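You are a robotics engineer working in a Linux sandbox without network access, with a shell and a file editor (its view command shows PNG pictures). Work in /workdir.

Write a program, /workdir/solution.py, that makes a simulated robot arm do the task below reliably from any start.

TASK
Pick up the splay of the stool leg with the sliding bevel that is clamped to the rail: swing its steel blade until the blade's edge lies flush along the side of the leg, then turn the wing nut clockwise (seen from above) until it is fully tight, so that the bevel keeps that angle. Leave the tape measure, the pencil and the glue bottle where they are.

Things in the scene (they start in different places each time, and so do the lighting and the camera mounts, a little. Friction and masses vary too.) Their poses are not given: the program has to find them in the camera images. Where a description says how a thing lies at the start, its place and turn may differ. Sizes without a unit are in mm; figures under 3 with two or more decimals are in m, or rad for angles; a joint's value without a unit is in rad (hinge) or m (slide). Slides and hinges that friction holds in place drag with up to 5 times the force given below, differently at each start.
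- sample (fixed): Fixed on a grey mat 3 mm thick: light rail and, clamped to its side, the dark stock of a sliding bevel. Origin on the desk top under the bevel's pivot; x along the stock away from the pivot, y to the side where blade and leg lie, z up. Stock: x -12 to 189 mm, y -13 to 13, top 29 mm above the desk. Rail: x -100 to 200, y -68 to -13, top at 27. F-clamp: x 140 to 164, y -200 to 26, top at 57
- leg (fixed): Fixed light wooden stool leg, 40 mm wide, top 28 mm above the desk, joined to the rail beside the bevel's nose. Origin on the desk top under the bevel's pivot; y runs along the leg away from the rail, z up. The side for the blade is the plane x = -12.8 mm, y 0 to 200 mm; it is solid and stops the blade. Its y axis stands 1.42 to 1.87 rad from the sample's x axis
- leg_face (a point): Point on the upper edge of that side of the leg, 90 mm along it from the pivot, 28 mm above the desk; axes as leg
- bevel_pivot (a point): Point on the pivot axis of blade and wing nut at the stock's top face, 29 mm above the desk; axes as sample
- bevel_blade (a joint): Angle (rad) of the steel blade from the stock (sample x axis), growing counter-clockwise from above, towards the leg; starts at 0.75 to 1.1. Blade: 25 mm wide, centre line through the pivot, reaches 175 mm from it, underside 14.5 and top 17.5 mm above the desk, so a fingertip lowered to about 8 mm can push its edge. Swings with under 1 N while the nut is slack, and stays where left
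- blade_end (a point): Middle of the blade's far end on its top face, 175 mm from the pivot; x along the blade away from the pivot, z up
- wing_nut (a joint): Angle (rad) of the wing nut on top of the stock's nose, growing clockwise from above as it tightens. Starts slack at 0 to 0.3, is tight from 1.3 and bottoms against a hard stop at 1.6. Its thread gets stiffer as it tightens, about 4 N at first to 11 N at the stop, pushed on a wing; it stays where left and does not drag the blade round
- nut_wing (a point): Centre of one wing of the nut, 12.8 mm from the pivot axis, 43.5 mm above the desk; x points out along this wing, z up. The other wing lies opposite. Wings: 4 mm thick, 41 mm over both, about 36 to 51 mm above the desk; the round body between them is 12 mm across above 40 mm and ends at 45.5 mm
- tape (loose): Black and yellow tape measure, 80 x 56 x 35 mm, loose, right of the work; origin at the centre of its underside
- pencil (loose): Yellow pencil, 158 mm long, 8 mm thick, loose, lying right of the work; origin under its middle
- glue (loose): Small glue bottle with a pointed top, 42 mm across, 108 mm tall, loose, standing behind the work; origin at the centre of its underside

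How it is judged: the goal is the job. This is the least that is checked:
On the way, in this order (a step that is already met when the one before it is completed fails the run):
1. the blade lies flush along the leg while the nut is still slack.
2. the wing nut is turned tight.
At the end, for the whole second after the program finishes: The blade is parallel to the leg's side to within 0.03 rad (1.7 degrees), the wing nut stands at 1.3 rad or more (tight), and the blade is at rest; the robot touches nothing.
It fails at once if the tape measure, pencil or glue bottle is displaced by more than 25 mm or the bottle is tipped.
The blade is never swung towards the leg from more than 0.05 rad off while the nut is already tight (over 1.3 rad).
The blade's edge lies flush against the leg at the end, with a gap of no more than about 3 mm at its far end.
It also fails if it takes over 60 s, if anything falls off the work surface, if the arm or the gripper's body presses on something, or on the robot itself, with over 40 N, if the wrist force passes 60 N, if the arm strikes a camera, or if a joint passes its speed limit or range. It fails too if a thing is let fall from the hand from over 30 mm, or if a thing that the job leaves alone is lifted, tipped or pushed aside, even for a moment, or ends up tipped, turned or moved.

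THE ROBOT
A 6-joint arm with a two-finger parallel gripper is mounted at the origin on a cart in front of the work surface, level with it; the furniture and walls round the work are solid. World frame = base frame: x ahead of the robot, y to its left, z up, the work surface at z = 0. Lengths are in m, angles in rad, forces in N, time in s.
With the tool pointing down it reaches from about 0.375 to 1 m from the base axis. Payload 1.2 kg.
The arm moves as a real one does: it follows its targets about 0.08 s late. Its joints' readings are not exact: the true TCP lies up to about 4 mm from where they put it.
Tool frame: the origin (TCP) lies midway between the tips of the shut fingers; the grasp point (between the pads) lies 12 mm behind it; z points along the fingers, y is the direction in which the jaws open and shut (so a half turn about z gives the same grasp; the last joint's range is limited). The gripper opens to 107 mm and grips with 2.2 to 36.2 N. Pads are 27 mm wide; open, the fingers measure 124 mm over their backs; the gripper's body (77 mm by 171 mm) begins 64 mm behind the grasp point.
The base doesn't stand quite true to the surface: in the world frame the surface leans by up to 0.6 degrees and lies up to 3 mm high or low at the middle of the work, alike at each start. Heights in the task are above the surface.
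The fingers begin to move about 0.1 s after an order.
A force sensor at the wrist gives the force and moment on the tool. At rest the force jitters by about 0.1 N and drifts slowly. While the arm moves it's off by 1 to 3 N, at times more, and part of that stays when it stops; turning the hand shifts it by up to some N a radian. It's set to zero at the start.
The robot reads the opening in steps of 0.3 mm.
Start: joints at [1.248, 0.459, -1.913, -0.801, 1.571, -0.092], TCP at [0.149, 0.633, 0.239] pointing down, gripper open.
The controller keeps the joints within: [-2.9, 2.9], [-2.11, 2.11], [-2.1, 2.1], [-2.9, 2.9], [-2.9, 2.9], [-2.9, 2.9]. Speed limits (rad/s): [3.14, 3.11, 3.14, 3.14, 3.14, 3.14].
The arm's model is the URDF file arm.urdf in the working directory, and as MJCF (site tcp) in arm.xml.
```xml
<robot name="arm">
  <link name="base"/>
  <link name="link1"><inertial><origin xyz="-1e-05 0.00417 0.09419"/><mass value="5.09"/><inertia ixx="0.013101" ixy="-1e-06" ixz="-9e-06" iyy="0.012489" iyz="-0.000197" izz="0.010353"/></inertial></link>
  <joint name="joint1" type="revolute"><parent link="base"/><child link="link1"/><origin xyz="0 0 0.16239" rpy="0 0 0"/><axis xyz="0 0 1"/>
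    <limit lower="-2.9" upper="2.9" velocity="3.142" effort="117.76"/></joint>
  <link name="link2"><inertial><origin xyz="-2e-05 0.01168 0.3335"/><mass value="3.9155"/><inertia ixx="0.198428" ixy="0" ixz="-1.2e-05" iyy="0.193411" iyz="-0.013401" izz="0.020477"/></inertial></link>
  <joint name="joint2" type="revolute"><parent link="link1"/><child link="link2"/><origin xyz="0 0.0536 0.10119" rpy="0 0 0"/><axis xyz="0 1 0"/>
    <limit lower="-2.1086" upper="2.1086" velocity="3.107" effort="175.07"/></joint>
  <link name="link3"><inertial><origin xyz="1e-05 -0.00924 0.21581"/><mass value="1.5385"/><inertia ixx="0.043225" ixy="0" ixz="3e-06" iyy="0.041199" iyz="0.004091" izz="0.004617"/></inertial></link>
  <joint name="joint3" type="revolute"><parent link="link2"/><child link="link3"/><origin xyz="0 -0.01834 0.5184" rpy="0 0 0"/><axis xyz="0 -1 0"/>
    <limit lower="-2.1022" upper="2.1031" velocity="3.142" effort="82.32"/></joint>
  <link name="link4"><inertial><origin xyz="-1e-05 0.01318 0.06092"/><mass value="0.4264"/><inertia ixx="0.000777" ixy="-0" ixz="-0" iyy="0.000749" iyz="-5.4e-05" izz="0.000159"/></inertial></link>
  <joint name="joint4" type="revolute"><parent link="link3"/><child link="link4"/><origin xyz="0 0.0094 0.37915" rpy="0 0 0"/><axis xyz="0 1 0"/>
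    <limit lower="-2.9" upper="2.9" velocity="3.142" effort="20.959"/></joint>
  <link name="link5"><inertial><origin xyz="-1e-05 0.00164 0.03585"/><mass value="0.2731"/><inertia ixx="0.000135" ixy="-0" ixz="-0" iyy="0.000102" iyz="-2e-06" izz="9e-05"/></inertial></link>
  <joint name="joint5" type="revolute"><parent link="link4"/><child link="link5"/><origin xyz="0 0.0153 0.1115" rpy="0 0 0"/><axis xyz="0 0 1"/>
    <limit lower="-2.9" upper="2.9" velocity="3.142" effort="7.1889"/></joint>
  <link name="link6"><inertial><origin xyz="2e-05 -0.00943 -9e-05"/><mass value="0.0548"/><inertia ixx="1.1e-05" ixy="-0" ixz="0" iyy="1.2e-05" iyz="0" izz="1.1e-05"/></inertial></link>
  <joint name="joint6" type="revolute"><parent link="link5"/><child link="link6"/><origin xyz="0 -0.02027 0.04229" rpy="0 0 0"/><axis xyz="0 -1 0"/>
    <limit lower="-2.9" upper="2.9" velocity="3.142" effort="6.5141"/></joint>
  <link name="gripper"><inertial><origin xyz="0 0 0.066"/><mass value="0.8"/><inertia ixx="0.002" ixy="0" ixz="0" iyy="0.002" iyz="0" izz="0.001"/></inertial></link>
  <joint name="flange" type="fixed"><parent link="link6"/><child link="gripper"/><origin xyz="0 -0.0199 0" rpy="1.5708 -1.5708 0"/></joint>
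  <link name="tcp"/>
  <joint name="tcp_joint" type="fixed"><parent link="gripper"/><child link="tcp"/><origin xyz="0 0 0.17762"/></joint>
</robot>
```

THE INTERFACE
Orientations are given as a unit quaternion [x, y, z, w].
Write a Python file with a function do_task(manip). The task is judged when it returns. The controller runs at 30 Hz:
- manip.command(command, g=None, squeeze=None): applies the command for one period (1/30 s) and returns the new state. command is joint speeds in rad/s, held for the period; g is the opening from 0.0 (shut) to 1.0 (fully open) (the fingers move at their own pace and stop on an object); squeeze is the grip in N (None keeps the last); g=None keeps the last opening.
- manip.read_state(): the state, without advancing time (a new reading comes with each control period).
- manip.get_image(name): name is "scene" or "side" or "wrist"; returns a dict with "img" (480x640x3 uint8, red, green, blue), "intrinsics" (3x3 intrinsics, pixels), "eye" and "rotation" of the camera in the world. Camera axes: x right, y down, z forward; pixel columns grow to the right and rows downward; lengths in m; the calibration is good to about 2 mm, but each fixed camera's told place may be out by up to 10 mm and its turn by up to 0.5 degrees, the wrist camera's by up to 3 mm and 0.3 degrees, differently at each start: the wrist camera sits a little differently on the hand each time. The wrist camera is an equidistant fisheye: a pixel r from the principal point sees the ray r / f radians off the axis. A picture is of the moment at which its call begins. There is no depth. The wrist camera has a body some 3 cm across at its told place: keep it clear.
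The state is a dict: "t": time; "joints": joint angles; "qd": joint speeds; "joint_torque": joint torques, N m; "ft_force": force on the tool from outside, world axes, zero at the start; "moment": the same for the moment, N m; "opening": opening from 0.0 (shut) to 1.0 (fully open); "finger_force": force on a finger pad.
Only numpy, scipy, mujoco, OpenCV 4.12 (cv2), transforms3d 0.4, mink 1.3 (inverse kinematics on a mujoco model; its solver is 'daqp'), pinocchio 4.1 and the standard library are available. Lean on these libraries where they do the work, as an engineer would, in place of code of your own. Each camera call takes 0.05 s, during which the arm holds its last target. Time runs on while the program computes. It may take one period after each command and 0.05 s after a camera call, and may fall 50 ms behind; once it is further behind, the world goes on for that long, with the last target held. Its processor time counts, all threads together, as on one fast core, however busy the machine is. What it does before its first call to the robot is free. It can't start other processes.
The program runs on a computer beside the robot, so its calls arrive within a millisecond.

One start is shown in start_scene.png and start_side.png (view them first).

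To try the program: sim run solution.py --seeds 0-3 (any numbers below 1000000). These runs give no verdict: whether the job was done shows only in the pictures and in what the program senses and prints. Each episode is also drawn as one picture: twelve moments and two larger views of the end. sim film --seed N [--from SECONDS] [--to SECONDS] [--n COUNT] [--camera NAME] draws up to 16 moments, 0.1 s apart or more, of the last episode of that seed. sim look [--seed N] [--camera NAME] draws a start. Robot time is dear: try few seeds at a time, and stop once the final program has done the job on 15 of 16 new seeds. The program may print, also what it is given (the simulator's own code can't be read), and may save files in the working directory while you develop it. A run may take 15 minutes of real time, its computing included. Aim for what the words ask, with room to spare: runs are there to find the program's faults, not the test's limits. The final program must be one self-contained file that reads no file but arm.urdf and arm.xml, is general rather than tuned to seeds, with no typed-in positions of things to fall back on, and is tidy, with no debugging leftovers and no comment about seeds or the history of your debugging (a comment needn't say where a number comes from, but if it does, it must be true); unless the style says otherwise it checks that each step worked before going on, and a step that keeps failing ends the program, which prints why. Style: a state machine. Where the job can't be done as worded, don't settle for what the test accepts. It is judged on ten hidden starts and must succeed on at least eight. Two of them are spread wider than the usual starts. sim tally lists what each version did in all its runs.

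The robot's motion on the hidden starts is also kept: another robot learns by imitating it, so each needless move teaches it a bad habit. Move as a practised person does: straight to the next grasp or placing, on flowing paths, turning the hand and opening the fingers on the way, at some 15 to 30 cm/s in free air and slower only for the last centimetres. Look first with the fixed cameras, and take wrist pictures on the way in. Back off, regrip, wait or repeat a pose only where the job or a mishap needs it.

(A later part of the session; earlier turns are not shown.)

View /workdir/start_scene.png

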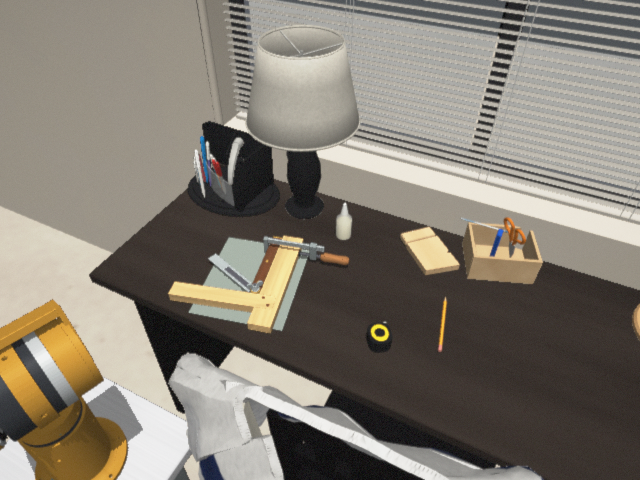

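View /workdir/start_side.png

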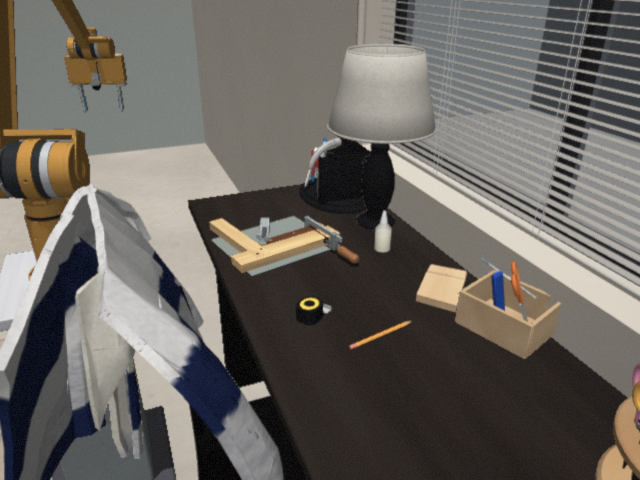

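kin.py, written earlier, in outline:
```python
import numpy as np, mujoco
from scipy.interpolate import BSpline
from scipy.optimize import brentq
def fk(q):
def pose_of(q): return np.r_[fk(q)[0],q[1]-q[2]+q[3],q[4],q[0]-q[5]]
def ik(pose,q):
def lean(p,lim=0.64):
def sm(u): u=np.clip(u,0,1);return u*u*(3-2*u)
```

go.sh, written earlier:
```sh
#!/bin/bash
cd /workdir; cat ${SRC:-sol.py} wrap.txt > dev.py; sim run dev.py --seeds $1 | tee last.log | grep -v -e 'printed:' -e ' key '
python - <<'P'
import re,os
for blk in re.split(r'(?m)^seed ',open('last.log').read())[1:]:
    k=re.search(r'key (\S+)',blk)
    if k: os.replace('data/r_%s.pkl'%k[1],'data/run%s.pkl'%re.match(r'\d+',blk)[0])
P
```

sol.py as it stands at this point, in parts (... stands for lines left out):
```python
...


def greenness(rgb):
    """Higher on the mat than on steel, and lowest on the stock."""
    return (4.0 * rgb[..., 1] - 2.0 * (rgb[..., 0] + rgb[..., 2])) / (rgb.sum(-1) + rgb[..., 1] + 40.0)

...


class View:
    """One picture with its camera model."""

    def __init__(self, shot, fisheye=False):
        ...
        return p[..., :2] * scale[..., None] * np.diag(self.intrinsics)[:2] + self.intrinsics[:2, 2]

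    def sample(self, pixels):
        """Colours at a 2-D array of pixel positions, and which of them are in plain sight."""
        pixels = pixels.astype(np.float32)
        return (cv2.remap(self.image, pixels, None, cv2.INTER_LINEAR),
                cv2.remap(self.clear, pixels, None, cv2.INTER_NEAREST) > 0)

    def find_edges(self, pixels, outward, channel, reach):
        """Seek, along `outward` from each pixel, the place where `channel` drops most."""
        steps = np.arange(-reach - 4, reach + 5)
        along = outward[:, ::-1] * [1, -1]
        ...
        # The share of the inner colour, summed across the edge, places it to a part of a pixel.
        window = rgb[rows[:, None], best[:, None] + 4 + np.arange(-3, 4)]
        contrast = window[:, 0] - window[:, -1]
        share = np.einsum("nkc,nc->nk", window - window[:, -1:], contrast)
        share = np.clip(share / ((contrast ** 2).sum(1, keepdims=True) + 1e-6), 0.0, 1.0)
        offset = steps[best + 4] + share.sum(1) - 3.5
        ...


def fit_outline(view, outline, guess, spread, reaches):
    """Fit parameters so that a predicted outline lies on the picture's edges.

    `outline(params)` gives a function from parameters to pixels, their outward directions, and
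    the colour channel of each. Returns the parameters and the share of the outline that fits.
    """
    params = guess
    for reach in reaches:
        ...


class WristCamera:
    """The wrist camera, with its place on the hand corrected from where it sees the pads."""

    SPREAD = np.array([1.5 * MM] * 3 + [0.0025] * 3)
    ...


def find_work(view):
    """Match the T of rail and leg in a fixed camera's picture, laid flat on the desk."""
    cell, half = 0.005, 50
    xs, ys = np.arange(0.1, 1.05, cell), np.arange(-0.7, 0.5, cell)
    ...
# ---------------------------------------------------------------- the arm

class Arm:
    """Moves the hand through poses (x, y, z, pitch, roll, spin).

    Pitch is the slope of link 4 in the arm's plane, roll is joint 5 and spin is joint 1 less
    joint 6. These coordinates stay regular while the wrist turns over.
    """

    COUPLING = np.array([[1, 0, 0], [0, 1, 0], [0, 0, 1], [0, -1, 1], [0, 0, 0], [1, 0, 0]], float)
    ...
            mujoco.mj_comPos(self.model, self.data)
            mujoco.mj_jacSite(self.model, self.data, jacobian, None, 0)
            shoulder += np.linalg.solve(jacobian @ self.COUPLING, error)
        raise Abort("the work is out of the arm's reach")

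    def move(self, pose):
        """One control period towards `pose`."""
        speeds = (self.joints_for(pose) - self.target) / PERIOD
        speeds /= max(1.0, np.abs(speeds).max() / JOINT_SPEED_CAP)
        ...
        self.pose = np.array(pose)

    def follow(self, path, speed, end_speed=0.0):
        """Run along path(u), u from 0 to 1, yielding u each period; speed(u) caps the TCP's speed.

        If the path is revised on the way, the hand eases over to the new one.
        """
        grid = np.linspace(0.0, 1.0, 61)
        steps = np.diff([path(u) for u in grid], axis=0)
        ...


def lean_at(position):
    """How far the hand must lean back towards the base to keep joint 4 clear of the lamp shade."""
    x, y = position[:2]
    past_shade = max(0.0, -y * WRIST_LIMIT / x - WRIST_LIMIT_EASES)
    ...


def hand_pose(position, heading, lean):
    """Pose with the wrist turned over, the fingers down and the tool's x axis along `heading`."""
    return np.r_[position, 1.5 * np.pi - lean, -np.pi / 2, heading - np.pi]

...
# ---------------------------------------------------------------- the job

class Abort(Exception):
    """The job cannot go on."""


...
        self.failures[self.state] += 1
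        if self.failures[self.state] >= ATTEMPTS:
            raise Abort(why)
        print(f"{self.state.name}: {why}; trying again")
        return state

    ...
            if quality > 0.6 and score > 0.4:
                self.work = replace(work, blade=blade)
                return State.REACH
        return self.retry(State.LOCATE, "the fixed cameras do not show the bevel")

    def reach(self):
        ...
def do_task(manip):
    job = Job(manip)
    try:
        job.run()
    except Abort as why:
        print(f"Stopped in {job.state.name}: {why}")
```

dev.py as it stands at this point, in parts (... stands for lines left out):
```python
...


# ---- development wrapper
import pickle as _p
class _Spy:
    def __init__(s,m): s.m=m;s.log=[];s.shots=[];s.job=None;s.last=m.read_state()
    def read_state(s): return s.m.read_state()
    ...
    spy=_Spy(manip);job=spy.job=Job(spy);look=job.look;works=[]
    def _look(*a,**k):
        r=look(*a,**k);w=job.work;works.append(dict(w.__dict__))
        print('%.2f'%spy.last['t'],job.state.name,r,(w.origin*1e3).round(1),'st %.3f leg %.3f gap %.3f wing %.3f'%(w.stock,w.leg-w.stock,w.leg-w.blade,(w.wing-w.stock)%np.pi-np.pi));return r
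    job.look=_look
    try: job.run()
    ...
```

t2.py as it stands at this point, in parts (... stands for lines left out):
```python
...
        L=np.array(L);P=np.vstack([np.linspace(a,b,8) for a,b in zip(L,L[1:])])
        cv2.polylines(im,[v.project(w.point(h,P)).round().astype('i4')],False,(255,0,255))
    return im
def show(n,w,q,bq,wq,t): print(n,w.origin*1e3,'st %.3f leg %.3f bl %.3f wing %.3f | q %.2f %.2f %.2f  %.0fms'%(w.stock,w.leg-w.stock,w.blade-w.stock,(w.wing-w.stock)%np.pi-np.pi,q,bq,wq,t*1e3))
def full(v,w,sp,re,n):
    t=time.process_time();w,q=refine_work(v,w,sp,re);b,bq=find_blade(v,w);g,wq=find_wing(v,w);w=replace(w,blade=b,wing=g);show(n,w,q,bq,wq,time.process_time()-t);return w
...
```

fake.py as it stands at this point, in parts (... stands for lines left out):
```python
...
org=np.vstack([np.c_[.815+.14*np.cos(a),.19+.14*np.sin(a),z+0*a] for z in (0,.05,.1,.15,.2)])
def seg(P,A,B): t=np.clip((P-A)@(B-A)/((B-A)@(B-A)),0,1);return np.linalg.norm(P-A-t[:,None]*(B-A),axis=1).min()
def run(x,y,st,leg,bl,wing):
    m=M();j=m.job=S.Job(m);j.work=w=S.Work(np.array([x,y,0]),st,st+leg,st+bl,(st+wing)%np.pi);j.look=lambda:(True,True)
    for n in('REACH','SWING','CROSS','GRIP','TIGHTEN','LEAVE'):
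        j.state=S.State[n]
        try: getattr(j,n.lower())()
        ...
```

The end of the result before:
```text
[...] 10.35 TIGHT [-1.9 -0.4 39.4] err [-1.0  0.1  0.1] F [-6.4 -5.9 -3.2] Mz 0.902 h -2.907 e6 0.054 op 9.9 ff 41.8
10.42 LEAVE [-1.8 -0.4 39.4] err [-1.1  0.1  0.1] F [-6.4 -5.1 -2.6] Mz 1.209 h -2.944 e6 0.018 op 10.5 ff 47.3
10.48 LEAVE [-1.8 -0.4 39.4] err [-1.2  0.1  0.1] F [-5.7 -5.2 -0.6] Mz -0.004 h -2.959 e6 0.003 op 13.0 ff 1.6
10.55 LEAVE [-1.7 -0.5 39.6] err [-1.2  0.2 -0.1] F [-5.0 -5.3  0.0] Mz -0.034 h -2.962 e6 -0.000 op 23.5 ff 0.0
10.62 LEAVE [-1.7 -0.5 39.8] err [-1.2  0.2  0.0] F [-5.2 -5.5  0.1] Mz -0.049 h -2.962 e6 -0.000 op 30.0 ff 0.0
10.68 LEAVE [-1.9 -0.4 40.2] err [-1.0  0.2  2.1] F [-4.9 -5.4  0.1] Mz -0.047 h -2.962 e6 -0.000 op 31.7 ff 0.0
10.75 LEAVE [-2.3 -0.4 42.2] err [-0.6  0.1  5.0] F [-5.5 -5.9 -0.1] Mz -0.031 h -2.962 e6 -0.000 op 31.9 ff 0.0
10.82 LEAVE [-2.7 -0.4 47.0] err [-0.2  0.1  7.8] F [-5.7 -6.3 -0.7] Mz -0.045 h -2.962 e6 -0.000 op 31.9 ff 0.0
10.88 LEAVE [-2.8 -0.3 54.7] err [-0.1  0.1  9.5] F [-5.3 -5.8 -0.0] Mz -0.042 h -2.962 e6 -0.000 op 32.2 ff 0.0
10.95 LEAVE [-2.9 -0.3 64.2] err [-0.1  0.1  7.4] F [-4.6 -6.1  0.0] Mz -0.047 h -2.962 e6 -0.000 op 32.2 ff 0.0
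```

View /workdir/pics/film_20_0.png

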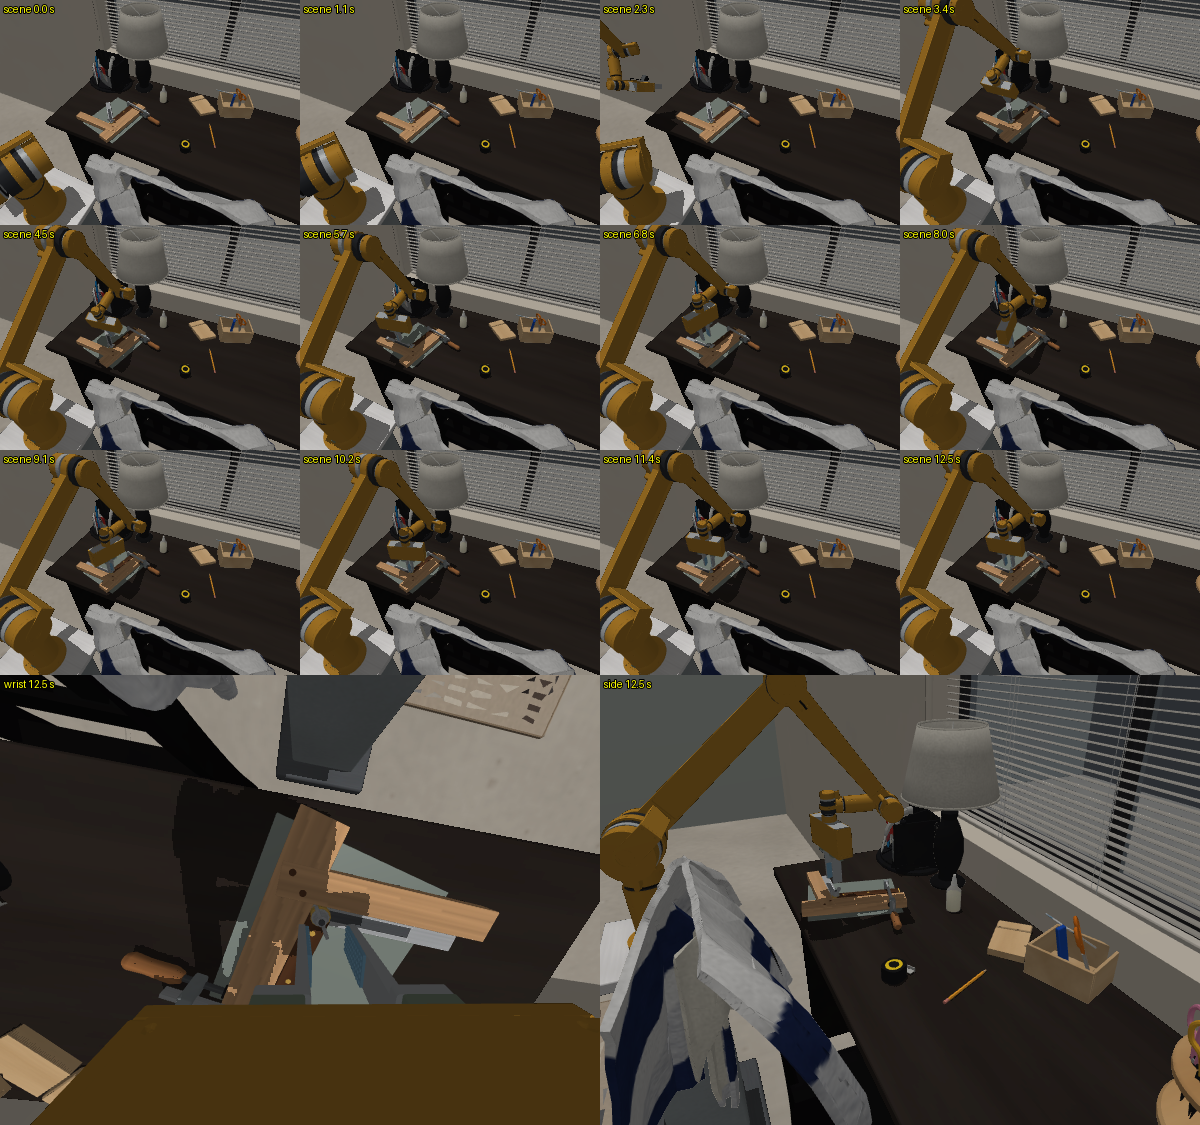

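```bash
cd /workdir; cat > solution.py <<'E'
"""Set a sliding bevel to the splay of a stool leg and lock it with its wing nut.

The shut fingers swing the blade until the leg is felt to stop it; the hand then pinches the wing
nut and turns it until its hard stop is felt. A fixed camera finds the work, and wrist pictures
taken on the way refine its place and check each result.

The work lies too near the base for the wrist as it stands at the start, so the wrist turns over
on the way in. That puts joint 4 beyond the hand, towards the lamp, and the hand leans back as far
as is needed to keep that joint clear of the shade.
"""
import itertools
from collections import Counter
from dataclasses import dataclass, replace
from enum import Enum, auto

import cv2
import mujoco
import numpy as np
from scipy.interpolate import BSpline, CubicHermiteSpline
from scipy.ndimage import correlate1d, gaussian_filter1d
from scipy.optimize import least_squares
from scipy.spatial.transform import Rotation

MM = 1e-3

# The work. Boxes are (x0, x1, y0, y1, top), from the desk under the pivot, with x along the part.
RAIL = np.array([-100, 200, -68, -13, 27]) * MM
STOCK = np.array([-12, 189, -13, 13, 29]) * MM
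LEG = np.array([0, 200, 12.8, 52.8, 28]) * MM
LEG_SPLAY = (1.42, 1.87)
MAT_TOP = 3 * MM
BLADE_HALF_WIDTH, BLADE_TOP = 12.5 * MM, 17.5 * MM
WING_CENTRE, WING_HEIGHT, WING_RADIUS = 12.8 * MM, 43.5 * MM, 7.5 * MM

# The hand. Boxes are (x0, x1, y0, y1, z0, z1) in the tool frame, with y from the jaw's face.
PAD = np.array([-11.7, 11.7, -1.0, 2.5, -50.0, -6.1]) * MM   # the blue part of a finger
FINGER = np.array([-16, 16, -3, 14, -75, 0]) * MM            # a whole finger, with a margin
BODY_ROW = 385                           # below this row the wrist picture shows the hand's body
FULL_OPENING = 107 * MM
FINGER_HALF_WIDTH, FINGER_THICKNESS = 13.5 * MM, 8.5 * MM

# The arm and the room it has.
PERIOD = 1 / 30
JOINT_SPEED_CAP, TURN_SPEED, ACCELERATION = 2.7, 1.9, 0.6
WRIST_OUT, WRIST_UP = 0.154, 0.1975      # joint 4 from the TCP, wrist turned over and hand upright
WRIST_X_LIMIT = 0.64                     # keeps joint 4 off the lamp shade ...
SHADE_RIGHT, SHADE_RADIUS = -0.09, 0.143  # ... whose rim curves away to the right of this y

# Swinging the blade.
PUSH_RADIUS, PUSH_HEIGHT = 100 * MM, 8.5 * MM
ENTRY_GAP, OVERTRAVEL = 8 * MM, 10 * MM
LEG_FORCE = 6.0                          # rise over the blade's drag that marks the leg
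BUMP_FORCE = 15.0                        # rise that marks an obstacle
FLUSH_IN_PICTURE = 0.035

# Turning the nut.
GRIP_HEIGHT, HOVER_HEIGHT = 39 * MM, 69 * MM
NUT_OPENING, SQUEEZE = 0.3, 36.0
STOP_TORQUE = 0.95                       # more than the stiffest thread needs
MOST_TURN = 2.15                         # the nut's travel and its play between the pads
LEAST_TURN = 1.2                         # the nut's shortest way to its stop, less a picture's error

ATTEMPTS = 3


class Abort(Exception):
    """The job cannot go on."""


def rot_z(angle):
    c, s = np.cos(angle), np.sin(angle)
    return np.array([[c, -s, 0.0], [s, c, 0.0], [0.0, 0.0, 1.0]])


def bearing(position):
    return np.arctan2(position[1], position[0])


def polar(position):
    return np.array([np.hypot(*position[:2]), bearing(position), position[2]])


def nearest_half_turn(angle, near):
    return angle + np.pi * np.round((near - angle) / np.pi)


def smoothstep(u):
    u = np.clip(u, 0.0, 1.0)
    return u * u * (3.0 - 2.0 * u)


def curve(points):
    """A smooth curve over 0..1 from the first point to the last, drawn towards those between."""
    degree = min(3, len(points) - 1)
    knots = np.r_[[0] * degree, np.linspace(0, 1, len(points) - degree + 1), [1] * degree]
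    return BSpline(knots, np.array(points), degree)


@dataclass(frozen=True)
class Work:
    """Where the work lies: the desk point under the pivot, and the world headings of its parts."""
    origin: np.ndarray
    stock: float
    leg: float
    blade: float = None
    wing: float = None

    def point(self, heading, local):
        return self.origin + np.asarray(local) @ rot_z(heading).T


# ---------------------------------------------------------------- pictures

def warmth(rgb):
    """High on wood, near zero on steel and the mat, negative on the pads, in light or shadow."""
    return (rgb[..., 0] - rgb[..., 2]) / (rgb[..., 0] + rgb[..., 2] + 20.0)


def blueness(rgb):
    return -warmth(rgb)


def greenness(rgb):
    """Higher on the mat than on steel, and lowest on the stock."""
    return 2.0 * (rgb @ [-1.0, 2.0, -1.0]) / (rgb @ [1.0, 2.0, 1.0] + 40.0)


def redness(rgb):
    return -greenness(rgb)


class View:
    """One picture with its camera model."""

    def __init__(self, shot, fisheye=False):
        self.image = cv2.GaussianBlur(shot["img"].astype(np.float32), (0, 0), 0.6)
        self.clear = np.ones(self.image.shape[:2], np.uint8)
        self.intrinsics = np.asarray(shot["intrinsics"])
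        self.fisheye = fisheye
        self.told = np.asarray(shot["eye"], float), Rotation.from_quat(shot["rotation"]).as_matrix()
        self.eye, self.axes = self.told

    def remount(self, correction):
        """Move the camera from its told pose by a shift and a rotation vector in its own axes."""
        eye, axes = self.told
        self.eye = eye + axes @ correction[:3]
        self.axes = axes @ Rotation.from_rotvec(correction[3:]).as_matrix()

    def project(self, points):
        p = (points - self.eye) @ self.axes
        if self.fisheye:
            off_axis = np.hypot(p[..., 0], p[..., 1]) + 1e-12
            scale = np.arctan2(off_axis, p[..., 2]) / off_axis
        else:
            scale = 1.0 / np.maximum(p[..., 2], 1e-3)
        return p[..., :2] * scale[..., None] * np.diag(self.intrinsics)[:2] + self.intrinsics[:2, 2]

    def sample(self, pixels):
        """Colours at a 2-D array of pixel positions, and which of them are in plain sight."""
        pixels = pixels.astype(np.float32)
        return (cv2.remap(self.image, pixels, None, cv2.INTER_LINEAR),
                cv2.remap(self.clear, pixels, None, cv2.INTER_NEAREST) > 0)

    def find_edges(self, pixels, outward, channel, reach):
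        """Seek, along `outward` from each pixel, the place where `channel` drops most."""
        steps = np.arange(-reach - 4, reach + 5)
        along = outward[:, ::-1] * [1, -1]
        lines = pixels[:, None] + steps[:, None] * outward[:, None]
        strips = [self.sample(lines + k * along[:, None]) for k in (-1.5, 0.0, 1.5)]
        rgb = np.mean([colours for colours, _ in strips], axis=0)
        seen = correlate1d(strips[1][1] * 1.0, np.ones(9), axis=1) > 8.5
        drop = correlate1d(channel(rgb), np.array([1, 2, 1, 0, -1, -2, -1]) / 4.0, axis=1)
        drop = (drop * seen)[:, 4:-4]
        rows, best = np.arange(len(pixels)), drop.argmax(1)
        # The share of the inner colour, summed across the edge, places it to a part of a pixel.
        window = rgb[rows[:, None], best[:, None] + 4 + np.arange(-3, 4)]
        contrast = window[:, 0] - window[:, -1]
        share = np.einsum("nkc,nc->nk", window - window[:, -1:], contrast)
        share = np.clip(share / ((contrast ** 2).sum(1, keepdims=True) + 1e-6), 0.0, 1.0)
        offset = steps[best + 4] + share.sum(1) - 3.5
        return pixels + offset[:, None] * outward, drop[rows, best] > 0.05


def fit_outline(view, outline, guess, spread, reaches):
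    """Fit parameters so that a predicted outline lies on the picture's edges.

    outline(params) gives a function from parameters to pixels, the pixels' outward directions and
    their colour channels. Returns the parameters and the share of the outline that fits.
    """
    change = np.zeros(len(guess))
    for reach in reaches:
        pixels_of, outward, channels = outline(guess + change * spread)
        targets = pixels_of(guess + change * spread)
        found = np.zeros(len(targets), bool)
        for channel in set(channels):
            pick = channels == channel
            targets[pick], found[pick] = view.find_edges(targets[pick], outward[pick], channel, reach)

        def misfit(trial):
            return ((pixels_of(guess + trial * spread) - targets) * outward).sum(1)[found]

        change = least_squares(lambda trial: np.r_[misfit(trial), trial], change, loss="soft_l1",
                               f_scale=0.15 * reach, max_nfev=8, xtol=1e-3, ftol=1e-3).x
    return guess + change * spread, np.count_nonzero(np.abs(misfit(change)) < 1.5) / len(found)


def find_work(view):
    """Match the T of rail and leg in a fixed camera's picture, laid flat on the desk."""
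    cell, half = 0.005, 50
    xs, ys = np.arange(0.1, 1.05, cell), np.arange(-0.7, 0.5, cell)
    grid = np.stack([*np.meshgrid(xs, ys), np.full((len(ys), len(xs)), 0.02)], axis=-1)
    rgb, _ = view.sample(view.project(grid))
    red, green, blue = np.moveaxis(rgb, -1, 0)
    wood = (warmth(rgb) > 0.12) & (green > 0.66 * red) & (blue > 0.3 * red) & (red > 80)
    u, v = np.meshgrid(*[np.arange(-half, half + 1) * cell] * 2)

    def match(box, heading):
        x, y = u * np.cos(heading) + v * np.sin(heading), v * np.cos(heading) - u * np.sin(heading)
        outside = np.max([box[0] - x, x - box[1], box[2] - y, y - box[3]], axis=0)
        template = (outside < 0) - 0.7 * ((outside > 0.008) & (outside < 0.025))
        return cv2.matchTemplate(wood.astype(np.float32), template.astype(np.float32), cv2.TM_CCORR)

    rails = {heading: match(RAIL, heading) for heading in np.arange(-0.9, 0.91, 0.06)}
    legs = {heading: match(LEG, heading) for heading in np.arange(0.48, 2.83, 0.06)}
    peaks = [(cv2.minMaxLoc(rails[stock] + legs[leg]), stock, leg) for stock in rails for leg in legs
             if LEG_SPLAY[0] - 0.12 < leg - stock < LEG_SPLAY[1] + 0.12]
    (_, _, _, (column, row)), stock, leg = max(peaks, key=lambda peak: peak[0][1])
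    return Work(np.array([xs[column + half], ys[row + half], 0.0]), stock, leg)


# Straight sides of the work: heading, box, which bound of the box, stretch along it, colour channel.
SIDES = [
    ("leg", LEG, 2, (0.035, 0.195), warmth),
    ("leg", LEG, 3, (0.015, 0.195), warmth),
    ("leg", LEG, 1, (0.017, 0.049), warmth),
    ("stock", RAIL, 2, (-0.095, 0.130), warmth),
    ("stock", RAIL, 0, (-0.064, -0.017), warmth),
    ("stock", RAIL, 3, (-0.096, -0.068), warmth),
    ("stock", STOCK, 3, (0.045, 0.125), warmth),
    ("stock", STOCK, 2, (0.035, 0.125), redness),
]


def refine_work(view, work, spread, reaches):
    """Fit rail, stock and leg to one picture; `spread` is the doubt in (x, y, z, stock, leg)."""
    def unpack(params):
        return replace(work, origin=params[:3], stock=params[3], leg=params[4])

    def outline(params):
        now = unpack(params)
        points, normals, on_leg, channels = [], [], [], []
        for part, box, bound, (start, end), channel in SIDES:
            axis, sign = bound // 2, (-1.0, 1.0)[bound % 2]
            eye = (view.eye - now.origin) @ rot_z(getattr(now, part))
            # Where a side faces the camera, the wood's outline runs along its foot.
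            foot_shows = sign * (eye[axis] - box[bound]) > 0 and channel is warmth
            for along in np.arange(start, end, 0.005):
                point = np.array([along, along, MAT_TOP if foot_shows else box[4]])
                point[axis] = box[bound]
                points.append(point)
                normals.append(sign * np.eye(3)[axis])
                on_leg.append([part == "leg"])
                channels.append(channel)
        points, on_leg = np.array(points), np.array(on_leg)

        def pixels_of(trial, shift=0.0):
            w, local = unpack(trial), points + shift
            return view.project(np.where(on_leg, w.point(w.leg, local), w.point(w.stock, local)))

        tangent = pixels_of(params, MM * np.cross([0, 0, 1], normals)) - pixels_of(params)
        outward = tangent[:, ::-1] * [-1, 1] / np.linalg.norm(tangent, axis=1, keepdims=True)
        return pixels_of, outward, np.array(channels)

    params, quality = fit_outline(view, outline, np.r_[work.origin, work.stock, work.leg], spread, reaches)
    return unpack(params), quality


def swept_samples(view, work, headings, local):
    """Colours at points that turn about the pivot, one row for each heading."""
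    return view.sample(view.project(np.array([work.point(heading, local) for heading in headings])))


def find_blade(view, work):
    """Heading of the blade, from its dark slot and its edges against the mat; None if unclear."""
    headings = np.arange(work.stock + 0.4, work.leg + 0.08, 0.005)
    radii, across = np.arange(45, 135, 3), [-15, -10, -9, -3, 3, 9, 10, 15]
    local = np.array([(r * MM, y * MM, BLADE_TOP) for y in across for r in radii])
    rgb, seen = swept_samples(view, work, headings, local)
    rgb = rgb.reshape(len(headings), len(across), len(radii), 3)
    grey = seen.reshape(rgb.shape[:3]) & (np.abs(warmth(rgb)) < 0.12)

    def contrast(channel, high, low, full):
        high, low = across.index(high), across.index(low)
        return np.clip((channel[:, high] - channel[:, low]) / full, -1, 1) * (grey[:, high] & grey[:, low])

    light, green = np.log(rgb.sum(-1) + 30.0), greenness(rgb)
    slot = np.minimum(contrast(light, -9, -3, 0.5), contrast(light, 9, 3, 0.5))[:, radii < 100]
    edges = (contrast(green, -15, -10, 0.08) + contrast(green, 15, 10, 0.08)) / 2
    score = gaussian_filter1d(slot.mean(1) + edges.mean(1), 3)
    return headings[score.argmax()] if score.max() > 0.4 else None


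def find_wing(view, work):
    """Heading of the nut's wings, up to a half turn, from their grey against wood; None if unclear."""
    headings = np.arange(0.0, np.pi, 0.02)
    disc = [(WING_CENTRE + r * np.cos(a), WING_HEIGHT + r * np.sin(a))
            for r in (0.5 * WING_RADIUS, 0.9 * WING_RADIUS) for a in np.linspace(-1.6, 2.0, 9)]
    local = np.array([(side * x, y * MM, z) for side in (-1, 1) for y in (-1.5, 1.5) for x, z in disc])
    rgb, seen = swept_samples(view, work, headings, local)
    warm = np.where(seen, np.clip(warmth(rgb) / 0.2, 0.0, 1.0), 0.3).mean(1)
    warm = gaussian_filter1d(warm, 3, mode="wrap")
    return headings[warm.argmin()] if np.median(warm) - warm.min() > 0.25 else None


class WristCamera:
    """The wrist camera, with its place on the hand corrected from where it sees the pads."""

    SPREAD = np.array([1.5 * MM] * 3 + [0.0025] * 3)

    def __init__(self, manip, arm):
        self.manip, self.arm = manip, arm
        self.correction = np.zeros(6)

    def jaw_corners(self, box):
        """Corners, in the world, of a box on each of the two jaws."""
        position, axes = self.arm.tool()
        jaw = self.arm.state["opening"] * FULL_OPENING / 2
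        corners = np.array(list(itertools.product(box[:2], box[2:4] + jaw, box[4:])))
        return [position + (corners * [1, side, 1]) @ axes.T for side in (-1, 1)]

    def calibrate(self):
        view = View(self.manip.get_image("wrist"), fisheye=True)
        points, outward = [], []
        for corners in self.jaw_corners(PAD):
            pixels = view.project(corners)
            hull = cv2.convexHull(pixels.astype(np.float32), returnPoints=False)[:, 0]
            for a, b in zip(hull, np.roll(hull, -1)):
                side = pixels[b] - pixels[a]
                length = np.linalg.norm(side)
                for u in np.arange(5, length - 4, 3) / length:
                    points.append(corners[a] + u * (corners[b] - corners[a]))
                    outward.append([side[1] / length, -side[0] / length])
        points = np.array(points)

        def pixels_of(correction):
            view.remount(correction)
            return view.project(points)

        outline = pixels_of, np.array(outward), np.full(len(points), blueness)
        correction, quality = fit_outline(view, lambda _: outline, np.zeros(6), self.SPREAD, (10, 4))
        if quality > 0.5:
            self.correction = correction

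    def view(self):
        """A new picture, with the hand masked out."""
        view = View(self.manip.get_image("wrist"), fisheye=True)
        view.remount(self.correction)
        view.clear[BODY_ROW:] = 0
        for corners in self.jaw_corners(FINGER):
            cv2.fillConvexPoly(view.clear, cv2.convexHull(view.project(corners).astype(np.int32)), 0)
        return view


# ---------------------------------------------------------------- the arm

class Arm:
    """Moves the hand through poses (x, y, z, pitch, roll, spin).

    Pitch is the slope of link 4 in the arm's plane, roll is joint 5 and spin is joint 1 less
    joint 6. These coordinates stay regular while the wrist turns over.
    """

    # How all six joints follow the first three while pitch, roll and spin are held.
    COUPLING = np.array([[1, 0, 0], [0, 1, 0], [0, 0, 1], [0, -1, 1], [0, 0, 0], [1, 0, 0]], float)

    def __init__(self, manip):
        self.model = mujoco.MjModel.from_xml_path("arm.xml")
        self.data = mujoco.MjData(self.model)
        self.limits = self.model.jnt_range[:, 1] - 0.01
        self.manip = manip
        self.state = manip.read_state()
        self.target = q = np.array(self.state["joints"])
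        self.pose = np.r_[self.kinematics(q)[0], q[1] - q[2] + q[3], q[4], q[0] - q[5]]
        self.opening = None

    def kinematics(self, joints):
        self.data.qpos[:] = joints
        mujoco.mj_kinematics(self.model, self.data)
        return self.data.site_xpos[0].copy(), self.data.site_xmat[0].reshape(3, 3).copy()

    def tool(self):
        return self.kinematics(self.state["joints"])

    def force(self):
        return np.array(self.state["ft_force"])

    def joints_for(self, pose):
        first_three, jacobian = self.target[:3].copy(), np.zeros((3, 6))
        for _ in range(20):
            joints = self.COUPLING @ first_three + [0, 0, 0, pose[3], pose[4], -pose[5]]
            error = pose[:3] - self.kinematics(joints)[0]
            if np.linalg.norm(error) < 1e-6:
                if np.all(np.abs(joints) < self.limits):
                    return joints
                break
            mujoco.mj_comPos(self.model, self.data)
            mujoco.mj_jacSite(self.model, self.data, jacobian, None, 0)
            first_three += np.linalg.solve(jacobian @ self.COUPLING, error)
        raise Abort("the work is out of the arm's reach")

    def move(self, pose):
        """One control period towards `pose`."""
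        speeds = (self.joints_for(pose) - self.target) / PERIOD
        speeds /= max(1.0, np.abs(speeds).max() / JOINT_SPEED_CAP)
        self.state = self.manip.command(speeds, g=self.opening, squeeze=SQUEEZE)
        self.target = self.target + speeds * PERIOD
        self.pose = np.array(pose)

    def follow(self, path, speed):
        """Run along path(u), u from 0 to 1, yielding u each period; speed(u) caps the TCP's speed.

        If the path is revised on the way, the hand eases over to the new one.
        """
        grid = np.linspace(0.0, 1.0, 61)
        steps = np.diff([path(u) for u in grid], axis=0)
        travel, turn = np.linalg.norm(steps[:, :3], axis=1), np.abs(steps[:, 3:]).max(1)
        lengths = np.maximum(np.hypot(travel, 0.05 * turn), 1e-7)
        caps = lengths / np.maximum(travel / [speed(u) for u in grid[1:]], turn / TURN_SPEED + 1e-9)
        caps = np.r_[0.0, np.minimum(caps[:-1], caps[1:]), 0.0]
        distance = np.r_[0.0, np.cumsum(lengths)]
        speeds = np.sqrt((caps ** 2 + 2 * ACCELERATION * np.abs(distance[:, None] - distance)).min(1))
        times = np.r_[0.0, np.cumsum(2 * lengths / (speeds[:-1] + speeds[1:]))]
        timing = CubicHermiteSpline(times, distance, speeds)

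        u, on_path, aside = 0.0, self.pose, np.zeros(6)
        for t in np.linspace(0.0, times[-1], int(np.ceil(times[-1] / PERIOD)) + 1)[1:]:
            aside = 0.85 * (aside + on_path - path(u))
            u = np.interp(timing(t), distance, grid)
            on_path = path(u)
            self.move(on_path + aside)
            yield u


def lean_at(position):
    """How far the hand must lean back towards the base to keep joint 4 clear of the lamp shade."""
    x, y = position[:2]
    past_shade = max(0.0, SHADE_RIGHT - y * WRIST_X_LIMIT / x)
    limit = WRIST_X_LIMIT + past_shade ** 2 / (2 * SHADE_RADIUS)
    room = np.hypot(x, y) * (limit / x - 1.0) / np.hypot(WRIST_OUT, WRIST_UP)
    return max(0.0, np.arccos(np.clip(room, -1.0, 1.0)) - np.arctan2(WRIST_UP, WRIST_OUT))


def hand_pose(position, heading):
    """Pose with the wrist turned over, the fingers down and the tool's x axis along `heading`."""
    return np.r_[position, 1.5 * np.pi - lean_at(position), -np.pi / 2, heading - np.pi]


def heading_of(pose):
    return pose[5] + np.pi


# ---------------------------------------------------------------- the job

class State(Enum):
    LOCATE = auto()
    REACH = auto()
    SWING = auto()
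    CROSS = auto()
    GRIP = auto()
    TIGHTEN = auto()
    LEAVE = auto()
    DONE = auto()


class Job:
    """The state machine: each step acts, checks its result and returns the next state."""

    def __init__(self, manip):
        self.manip = manip
        self.arm = Arm(manip)
        self.camera = WristCamera(manip, self.arm)
        self.state = State.LOCATE
        self.failures = Counter()
        self.work = None
        self.seen_close = False      # whether a wrist picture has fixed the work's place
        self.slack_wing = None       # the wings' heading before the nut was turned
        self.free_force = None       # the force reading just before the nut is gripped
        self.stop_felt = False

    def run(self):
        steps = {State.LOCATE: self.locate, State.REACH: self.reach, State.SWING: self.swing,
                 State.CROSS: self.cross, State.GRIP: self.grip, State.TIGHTEN: self.tighten,
                 State.LEAVE: self.leave}
        while self.state is not State.DONE:
            self.state = steps[self.state]()

    def retry(self, state, why):
        self.failures[self.state] += 1
        if self.failures[self.state] >= ATTEMPTS:
            raise Abort(why)
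        print(f"{self.state.name}: {why}; trying again")
        return state

    def look(self):
        """Update the work from a wrist picture; returns the blade and wing headings it showed."""
        if self.seen_close:
            spread, reaches = np.array([0.002, 0.002, 0.002, 0.01, 0.01]), (8, 3)
        else:
            spread, reaches = np.array([0.01, 0.01, 0.005, 0.03, 0.03]), (36, 12, 4)
        view = self.camera.view()
        work, quality = refine_work(view, self.work, spread, reaches)
        if quality < 0.4:
            return None, None
        blade, wing = find_blade(view, work), find_wing(view, work)
        self.work = replace(work, blade=work.blade if blade is None else blade,
                            wing=work.wing if wing is None else wing)
        self.seen_close = True
        return blade, wing

    def pushing_pose(self, heading):
        """The shut fingers against the edge of a blade that lies along `heading`."""
        rough = self.work.point(heading, [PUSH_RADIUS, -BLADE_HALF_WIDTH - FINGER_HALF_WIDTH, 0.0])
        lean, skew = lean_at(rough), heading - bearing(rough)
        extent = FINGER_HALF_WIDTH * abs(np.sin(skew)) / np.cos(lean) + FINGER_THICKNESS * abs(np.cos(skew))
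        height = PUSH_HEIGHT + FINGER_HALF_WIDTH * np.sin(lean)
        position = self.work.point(heading, [PUSH_RADIUS, -BLADE_HALF_WIDTH - extent, height])
        return hand_pose(position, bearing(position) + np.pi)

    def entry_heading(self):
        return self.work.blade - ENTRY_GAP / PUSH_RADIUS

    def grip_position(self):
        """The TCP's place when the hand's axis passes through the middle of the nut."""
        middle = self.work.origin + [0.0, 0.0, WING_HEIGHT]
        return middle + (WING_HEIGHT - GRIP_HEIGHT) * rot_z(bearing(middle)) @ [np.tan(lean_at(middle)), 0, -1]

    def grip_heading(self):
        """Of the hand's headings along the wings, the nearest that lets joint 6 make the whole turn."""
        now = heading_of(self.arm.pose)
        joint6 = self.arm.joints_for(hand_pose(self.grip_position(), now))[5]
        heading = nearest_half_turn(self.work.wing, now)
        cramped = joint6 + now - heading + MOST_TURN > self.arm.limits[5] - 0.05
        return heading + np.pi * cramped

    def give_way(self):
        """A sideways step that lets the hand centre itself on the nut."""
        force = (self.arm.force() - self.free_force)[:2]
        size = np.linalg.norm(force) + 1e-9
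        speed = np.clip(0.8 * MM * (size - 8.0), 0.0, 0.015)
        return np.r_[force / size * speed * PERIOD, 0, 0, 0, 0]

    def locate(self):
        """Find the work with a fixed camera."""
        self.camera.calibrate()
        for name in ("scene", "side"):
            view = View(self.manip.get_image(name))
            work, quality = refine_work(view, find_work(view), np.array([0.01, 0.01, 1e-4, 0.05, 0.05]), (6, 3))
            blade = find_blade(view, work)
            if quality > 0.6 and blade is not None:
                self.work = replace(work, blade=blade)
                return State.REACH
        return self.retry(State.LOCATE, "the fixed cameras do not show the bevel")

    def reach(self):
        """Bring the shut fingers down behind the blade, looking at the work on the way."""
        arm, start = self.arm, self.arm.pose
        turning_over = start[4] > 0

        def path(u):
            goal = self.pushing_pose(self.entry_heading())
            first, last = polar(start), polar(goal)
            if turning_over:
                via = [first + (last - first) * [0.3, 0.3, 0.0], last + [-0.06, 0.36, 0.13]]
            else:
                via = [np.r_[first[:2], HOVER_HEIGHT + 0.03], last + [-0.02, 0.1, 0.09]]
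            radius, angle, height = curve([first, *via, last + [0, 0.025, 0.065], last + [0, 0, 0.03], last])(u)
            pose = hand_pose(rot_z(angle) @ [radius, 0.0, height], heading_of(goal))
            return np.r_[pose[:3], start[3:] + (pose - start)[3:] * smoothstep(u / 0.45)]

        looks, free = [0.42, 0.58], arm.force()
        for u in arm.follow(path, lambda u: np.interp(u, [0.6, 0.9], [0.28, 0.1])):
            if turning_over or u > 0.2:
                arm.opening = 0.0
            if looks:
                free = arm.force()
                if u > looks[0]:
                    looks.pop(0)
                    self.look()
            elif self.work.wing is None:
                return self.retry(State.REACH, "the wrist camera does not show the bevel")
            elif np.linalg.norm(arm.force() - free) > BUMP_FORCE:
                self.seen_close = False
                return self.retry(State.REACH, "the fingers met something on the way down")
        return State.SWING

    def swing(self):
        """Push the blade round until the leg stops it."""
        arm, leg = self.arm, self.work.leg
        first, last = self.entry_heading(), leg + OVERTRAVEL / PUSH_RADIUS

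        def heading(u):
            return first + u * (last - first)

        def to_go(u):
            return (leg - heading(u)) * PUSH_RADIUS

        def push(u):
            return -arm.force() @ rot_z(heading(u))[:, 1]

        drag = [push(0.0)]
        for u in arm.follow(lambda u: self.pushing_pose(heading(u)), lambda u: 0.15 if to_go(u) > 3 * MM else 0.025):
            rise = push(u) - np.median(drag[-6:])
            if rise > BUMP_FORCE or (rise > LEG_FORCE and to_go(u) < -2 * MM):
                short = (self.pushing_pose(leg)[:3] - arm.tool()[0]) @ rot_z(leg)[:, 1]
                if short < 5 * MM:
                    return State.CROSS
                return self.retry(State.REACH, "the fingers were stopped short of the leg")
            if to_go(u) > 3 * MM:
                drag.append(push(u))
        return self.retry(State.REACH, "the blade was not felt to meet the leg")

    def cross(self):
        """Rise, check the blade, and come down astride the nut's wings."""
        arm, start = self.arm, self.arm.pose
        from_blade = start[2] < self.work.origin[2] + STOCK[4]
        back = rot_z(self.work.leg) @ [0.0, -0.009, 0.0] * from_blade
        heading = self.grip_heading()

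        def path(u):
            end = self.grip_position()
            over = end + [0.0, 0.0, HOVER_HEIGHT - GRIP_HEIGHT]
            up = np.r_[start[:2], over[2]] + back
            position = curve([start[:3], start[:3] + back + [0, 0, 0.004], up,
                              over + 0.1 * (up - over), over - [0, 0, 0.008], end])(u)
            turn = nearest_half_turn(self.work.wing, heading) - heading_of(start)
            return hand_pose(position, heading_of(start) + turn * smoothstep((u - 0.25) / 0.5))

        looked, free = False, arm.force()
        for u in arm.follow(path, lambda u: np.interp(u, [0.7, 0.9], [0.22, 0.08])):
            if u > 0.3 and not looked:
                looked, arm.opening = True, NUT_OPENING
                blade, _ = self.look()
                if blade is not None and self.work.leg - blade > FLUSH_IN_PICTURE and self.slack_wing is None:
                    return self.retry(State.REACH, "the blade is not flush with the leg")
            if u < 0.75:
                free = arm.force()
            elif np.linalg.norm(arm.force() - free) > BUMP_FORCE:
                return self.retry(State.CROSS, "the fingers met something above the nut")
        return State.GRIP

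    def grip(self):
        """Pinch the nut."""
        arm = self.arm
        self.free_force, arm.opening = arm.force(), 0.0
        if self.slack_wing is None:
            self.slack_wing = self.work.wing
        for _ in range(int(1.0 / PERIOD)):
            arm.move(arm.pose + self.give_way())
            if arm.state["finger_force"] > 0.7 * SQUEEZE and 2 * MM < arm.state["opening"] * FULL_OPENING < 22 * MM:
                return State.TIGHTEN
        self.stop_felt = False
        return self.retry(State.LEAVE, "the fingers did not close on the nut")

    def tighten(self):
        """Turn clockwise, slowing towards the end, until the torque shows the hard stop."""
        arm = self.arm
        free_moment = arm.state["moment"][2]
        done = self.turned_so_far()
        turned = rate = 0.0
        self.stop_felt = False
        while not self.stop_felt and turned < MOST_TURN and arm.target[5] < arm.limits[5] - 0.05:
            rate = min(rate + 8.0 * PERIOD, np.interp(done + turned, [1.3, 1.6], [1.6, 0.6]))
            turned += rate * PERIOD
            arm.move(arm.pose + self.give_way() - [0, 0, 0, 0, 0, rate * PERIOD])
            self.stop_felt = arm.state["moment"][2] - free_moment > STOP_TORQUE
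        return State.LEAVE

    def turned_so_far(self):
        """The nut's clockwise turn since it was first gripped, as last seen."""
        return nearest_half_turn(self.slack_wing - self.work.wing, 0.8)

    def leave(self):
        """Let go, rise clear, and check the nut and the blade in a last picture."""
        arm, start = self.arm, self.arm.pose
        arm.opening = NUT_OPENING
        for _ in range(int(0.5 / PERIOD)):
            arm.move(start)
            if arm.state["opening"] > 0.5 * NUT_OPENING and arm.state["finger_force"] < 1.0:
                break
        for _ in arm.follow(lambda u: hand_pose(start[:3] + [0, 0, 0.045 * u], heading_of(start)), lambda u: 0.2):
            pass
        blade, wing = self.look()
        if not self.stop_felt or (wing is not None and self.turned_so_far() < LEAST_TURN):
            return self.retry(State.CROSS, "the nut did not reach its stop")
        if blade is not None and self.work.leg - blade > FLUSH_IN_PICTURE:
            raise Abort("the nut is tight, but the blade has come off the leg")
        return State.DONE


def do_task(manip):
    job = Job(manip)
    try:
        job.run()
        print("Done: the blade is against the leg and the nut is at its stop")
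    except Abort as why:
        print(f"Stopped in {job.state.name}: {why}")
E
python - <<'E'
s=open('wrap.txt').read()
s=s.replace("job.state.name,r,(w","job.state.name,[x is not None for x in r],(w").replace("(w.wing-w.stock)","((w.wing or 0)-w.stock)")
s=s.replace("    try: job.run()\n","    try: job.run();print('DONE')\n")
s=s.replace("        key=","""        L=spy.log;T=[l for l in L if l['st']=='TIGHTEN'];S=[l for l in L if l['st']=='SWING']
        if T:
            M=np.array([l['moment'][2] for l in T])-T[0]['moment'][2];w=job.work;tip=job.arm.kinematics(S[-1]['joints'])[0]
            print('lean %.0f q6 %.2f->%.2f Mz mid %.2f op %.1f Fmax %.1f short %.1f'%(np.degrees(lean_at(w.origin)),T[0]['joints'][5],T[-1]['joints'][5],M[min(24,len(M)-1)],T[0]['opening']*107,max(np.linalg.norm(l['ft_force']-job.free_force) for l in T),(job.pushing_pose(w.leg)[:3]-tip)@rot_z(w.leg)[:,1]*1e3),'grip off',((job.arm.kinematics(T[-1]['joints'])[0]-job.grip_position())*1e3).round(1))
        key=""")
s=s.replace("import pickle as _p","import pickle as _p\nnp.set_printoptions(suppress=True)")
open('wrap.txt','w').write(s)
s=open('fake.py').read()
s=s.replace("j.look=lambda:(True,True)","j.look=lambda:(None,None);j.retry=lambda *a:None;j.slack_wing=None").replace("'GRIP','TIGHTEN'","'GRIP','TIGHTEN'")
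open('fake.py','w').write(s)
E
sed -i 's/SRC:-sol.py/SRC:-solution.py/' go.sh
python fake.py solution | sed "s/'lamp[GTL]': [0-9]*,*//g"
cat > basin.py <<'E'
import pickle,glob,numpy as np,time,cv2
import solution as S
from kin import fk
cv2.setNumThreads(1)
class A:
    def tool(s): return fk(s.state['joints'])
class M:
    def get_image(s,n): return s.shot
rng=np.random.default_rng(0)
for f in sorted(glob.glob('data/run*.pkl')):
    d=pickle.load(open(f,'rb'));sh=[x for x in d['shots'] if x[3]=='REACH'];true=S.Work(**d['works'][1]);a=A();m=M();c=S.WristCamera(m,a);c.correction=d['corr'];out=[]
    for x in sh[:2]:
        m.shot=x[1];a.state=x[2];v=c.view();res=[]
        for i in range(16):
            an=i*np.pi/8;w=S.replace(true,origin=true.origin+[.022*np.cos(an),.022*np.sin(an),rng.uniform(-.005,.005)],stock=true.stock+rng.uniform(-.03,.03),leg=true.leg+rng.uniform(-.03,.03))
            w,q=S.refine_work(v,w,np.array([0.01, 0.01, 0.005, 0.03, 0.03]),(36,12,4));res.append((np.linalg.norm(w.origin-true.origin)*1e3,q))
        res=np.array(res);ok=res[:,1]>=.4;out.append('ok %d worst %.1f qmin %.2f'%(ok.sum(),res[ok,0].max() if ok.any() else -1,res[:,1].min()))
    print(f,out)
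E
python basin.py
```

```text
(0.455, 0.03, -0.35, 1.42, 0.72) {'lampR': 30, 'body': 41, 'furn': 22, 'blade': 5, 'wood': 11, 'lampS': 27, 'lampC': 21,   } q3 -1.92 q4 2.39 q6 2.06 v 2.56 tcp 0.28 T 10.6
(0.455, 0.03, 0.35, 1.87, 0.72) {'lampR': 27, 'body': 34, 'furn': -1, 'blade': 6, 'wood': 13, 'lampS': 30, 'lampC': 56,   } q3 -1.95 q4 2.38 q6 2.54 v 2.53 tcp 0.28 T 10.3
(0.455, -0.03, -0.35, 1.42, 0.72) {'lampR': 25, 'body': 35, 'furn': 59, 'blade': 5, 'wood': 12, 'lampS': 26, 'lampC': 23,   } q3 -1.92 q4 2.26 q6 2.19 v 2.57 tcp 0.28 T 10.7
(0.455, -0.03, 0.35, 1.87, 0.72) {'lampR': 28, 'body': 32, 'furn': 34, 'blade': 6, 'wood': 12, 'lampS': 30, 'lampC': 51,   } q3 -1.96 q4 2.36 q6 2.41 v 2.55 tcp 0.28 T 10.4
(0.455, -0.12, -0.35, 1.42, 0.72) {'lampR': 37, 'body': 30, 'furn': 107, 'blade': 5, 'wood': 12, 'lampS': 27, 'lampC': 23,   } q3 -1.92 q4 2.24 q6 2.38 v 2.16 tcp 0.28 T 11.2
(0.455, -0.12, 0.35, 1.87, 0.72) {'lampR': 24, 'body': 28, 'furn': 113, 'blade': 6, 'wood': 10, 'lampS': 27, 'lampC': 82,   } q3 -1.96 q4 2.30 q6 2.22 v 2.56 tcp 0.28 T 10.6
(0.455, -0.27, -0.35, 1.42, 0.72) {'lampR': 50, 'body': 28, 'furn': 87, 'blade': 7, 'wood': 14, 'lampS': 103, 'lampC': 98,   } q3 -1.94 q4 2.52 q6 2.66 v 2.09 tcp 0.28 T 11.3
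(0.455, -0.27, 0.35, 1.87, 0.72) {'lampR': 40, 'body': 28, 'furn': 103, 'blade': 8, 'wood': 9, 'lampS': 103, 'lampC': 174,   } q3 -1.97 q4 2.39 q6 1.96 v 2.06 tcp 0.28 T 11.2
(0.5, 0.03, -0.35, 1.42, 0.72) {'lampR': 34, 'body': 27, 'furn': 43, 'blade': 5, 'wood': 10, 'lampS': 30, 'lampC': 25,   } q3 -1.91 q4 2.22 q6 2.05 v 2.58 tcp 0.28 T 10.6
(0.5, 0.03, 0.35, 1.87, 0.72) {'lampR': 30, 'body': 23, 'furn': -4, 'blade': 5, 'wood': 12, 'lampS': 30, 'lampC': 21,   } q3 -1.91 q4 2.45 q6 2.55 v 2.57 tcp 0.28 T 10.3
(0.5, -0.03, -0.35, 1.42, 0.72) {'lampR': 29, 'body': 23, 'furn': 73, 'blade': 5, 'wood': 9, 'lampS': 29, 'lampC': 20,   } q3 -1.91 q4 2.20 q6 2.17 v 2.26 tcp 0.28 T 10.8
(0.5, -0.03, 0.35, 1.87, 0.72) {'lampR': 32, 'body': 20, 'furn': 31, 'blade': 5, 'wood': 11, 'lampS': 27, 'lampC': 20,   } q3 -1.91 q4 2.31 q6 2.43 v 2.55 tcp 0.28 T 10.4
(0.5, -0.12, -0.35, 1.42, 0.72) {'lampR': 35, 'body': 19, 'furn': 81, 'blade': 5, 'wood': 9, 'lampS': 25, 'lampC': 25,   } q3 -1.91 q4 2.31 q6 2.34 v 2.01 tcp 0.28 T 11.2
(0.5, -0.12, 0.35, 1.87, 0.72) {'lampR': 26, 'body': 21, 'furn': 88, 'blade': 5, 'wood': 10, 'lampS': 25, 'lampC': 37,   } q3 -1.91 q4 2.31 q6 2.25 v 2.28 tcp 0.28 T 10.7
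(0.5, -0.27, -0.35, 1.42, 0.72) {'lampR': 50, 'body': 28, 'furn': 65, 'blade': 7, 'wood': 13, 'lampS': 72, 'lampC': 69,   } q3 -1.91 q4 2.62 q6 2.71 v 1.67 tcp 0.28 T 11.3
(0.5, -0.27, 0.35, 1.87, 0.72) {'lampR': 44, 'body': 32, 'furn': 90, 'blade': 7, 'wood': 10, 'lampS': 72, 'lampC': 133,   } q3 -1.92 q4 2.43 q6 2.01 v 1.83 tcp 0.28 T 11.3
(0.545, 0.03, -0.35, 1.42, 0.72) {'lampR': 37, 'body': 13, 'furn': 54, 'blade': 5, 'wood': 7, 'lampS': 33, 'lampC': 31,   } q3 -1.91 q4 2.06 q6 2.05 v 2.29 tcp 0.28 T 10.7
(0.545, 0.03, 0.35, 1.87, 0.72) {'lampR': 34, 'body': 10, 'furn': 4, 'blade': 5, 'wood': 11, 'lampS': 34, 'lampC': 29,   } q3 -1.91 q4 2.28 q6 2.55 v 2.60 tcp 0.28 T 10.4
(0.545, -0.03, -0.35, 1.42, 0.72) {'lampR': 33, 'body': 10, 'furn': 60, 'blade': 5, 'wood': 7, 'lampS': 33, 'lampC': 26,   } q3 -1.91 q4 2.02 q6 2.16 v 2.01 tcp 0.28 T 10.9
(0.545, -0.03, 0.35, 1.87, 0.72) {'lampR': 35, 'body': 10, 'furn': 42, 'blade': 5, 'wood': 10, 'lampS': 27, 'lampC': 22,   } q3 -1.91 q4 2.14 q6 2.44 v 2.48 tcp 0.28 T 10.5
(0.545, -0.12, -0.35, 1.42, 0.72) {'lampR': 35, 'body': 7, 'furn': 55, 'blade': 5, 'wood': 6, 'lampS': 28, 'lampC': 28,   } q3 -1.91 q4 2.12 q6 2.32 v 1.98 tcp 0.28 T 11.3
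(0.545, -0.12, 0.35, 1.87, 0.72) {'lampR': 29, 'body': 12, 'furn': 73, 'blade': 5, 'wood': 9, 'lampS': 27, 'lampC': 21,   } q3 -1.91 q4 2.12 q6 2.28 v 1.91 tcp 0.28 T 10.8
(0.545, -0.27, -0.35, 1.42, 0.72) {'lampR': 50, 'body': 21, 'furn': 41, 'blade': 6, 'wood': 8, 'lampS': 53, 'lampC': 53,   } q3 -1.91 q4 2.55 q6 2.75 v 2.11 tcp 0.28 T 11.4
(0.545, -0.27, 0.35, 1.87, 0.72) {'lampR': 47, 'body': 22, 'furn': 65, 'blade': 6, 'wood': 9, 'lampS': 52, 'lampC': 95,   } q3 -1.91 q4 2.52 q6 2.05 v 1.62 tcp 0.28 T 11.4
data/run0.pkl ['ok 16 worst 1.6 qmin 0.99', 'ok 16 worst 0.1 qmin 0.86']
```

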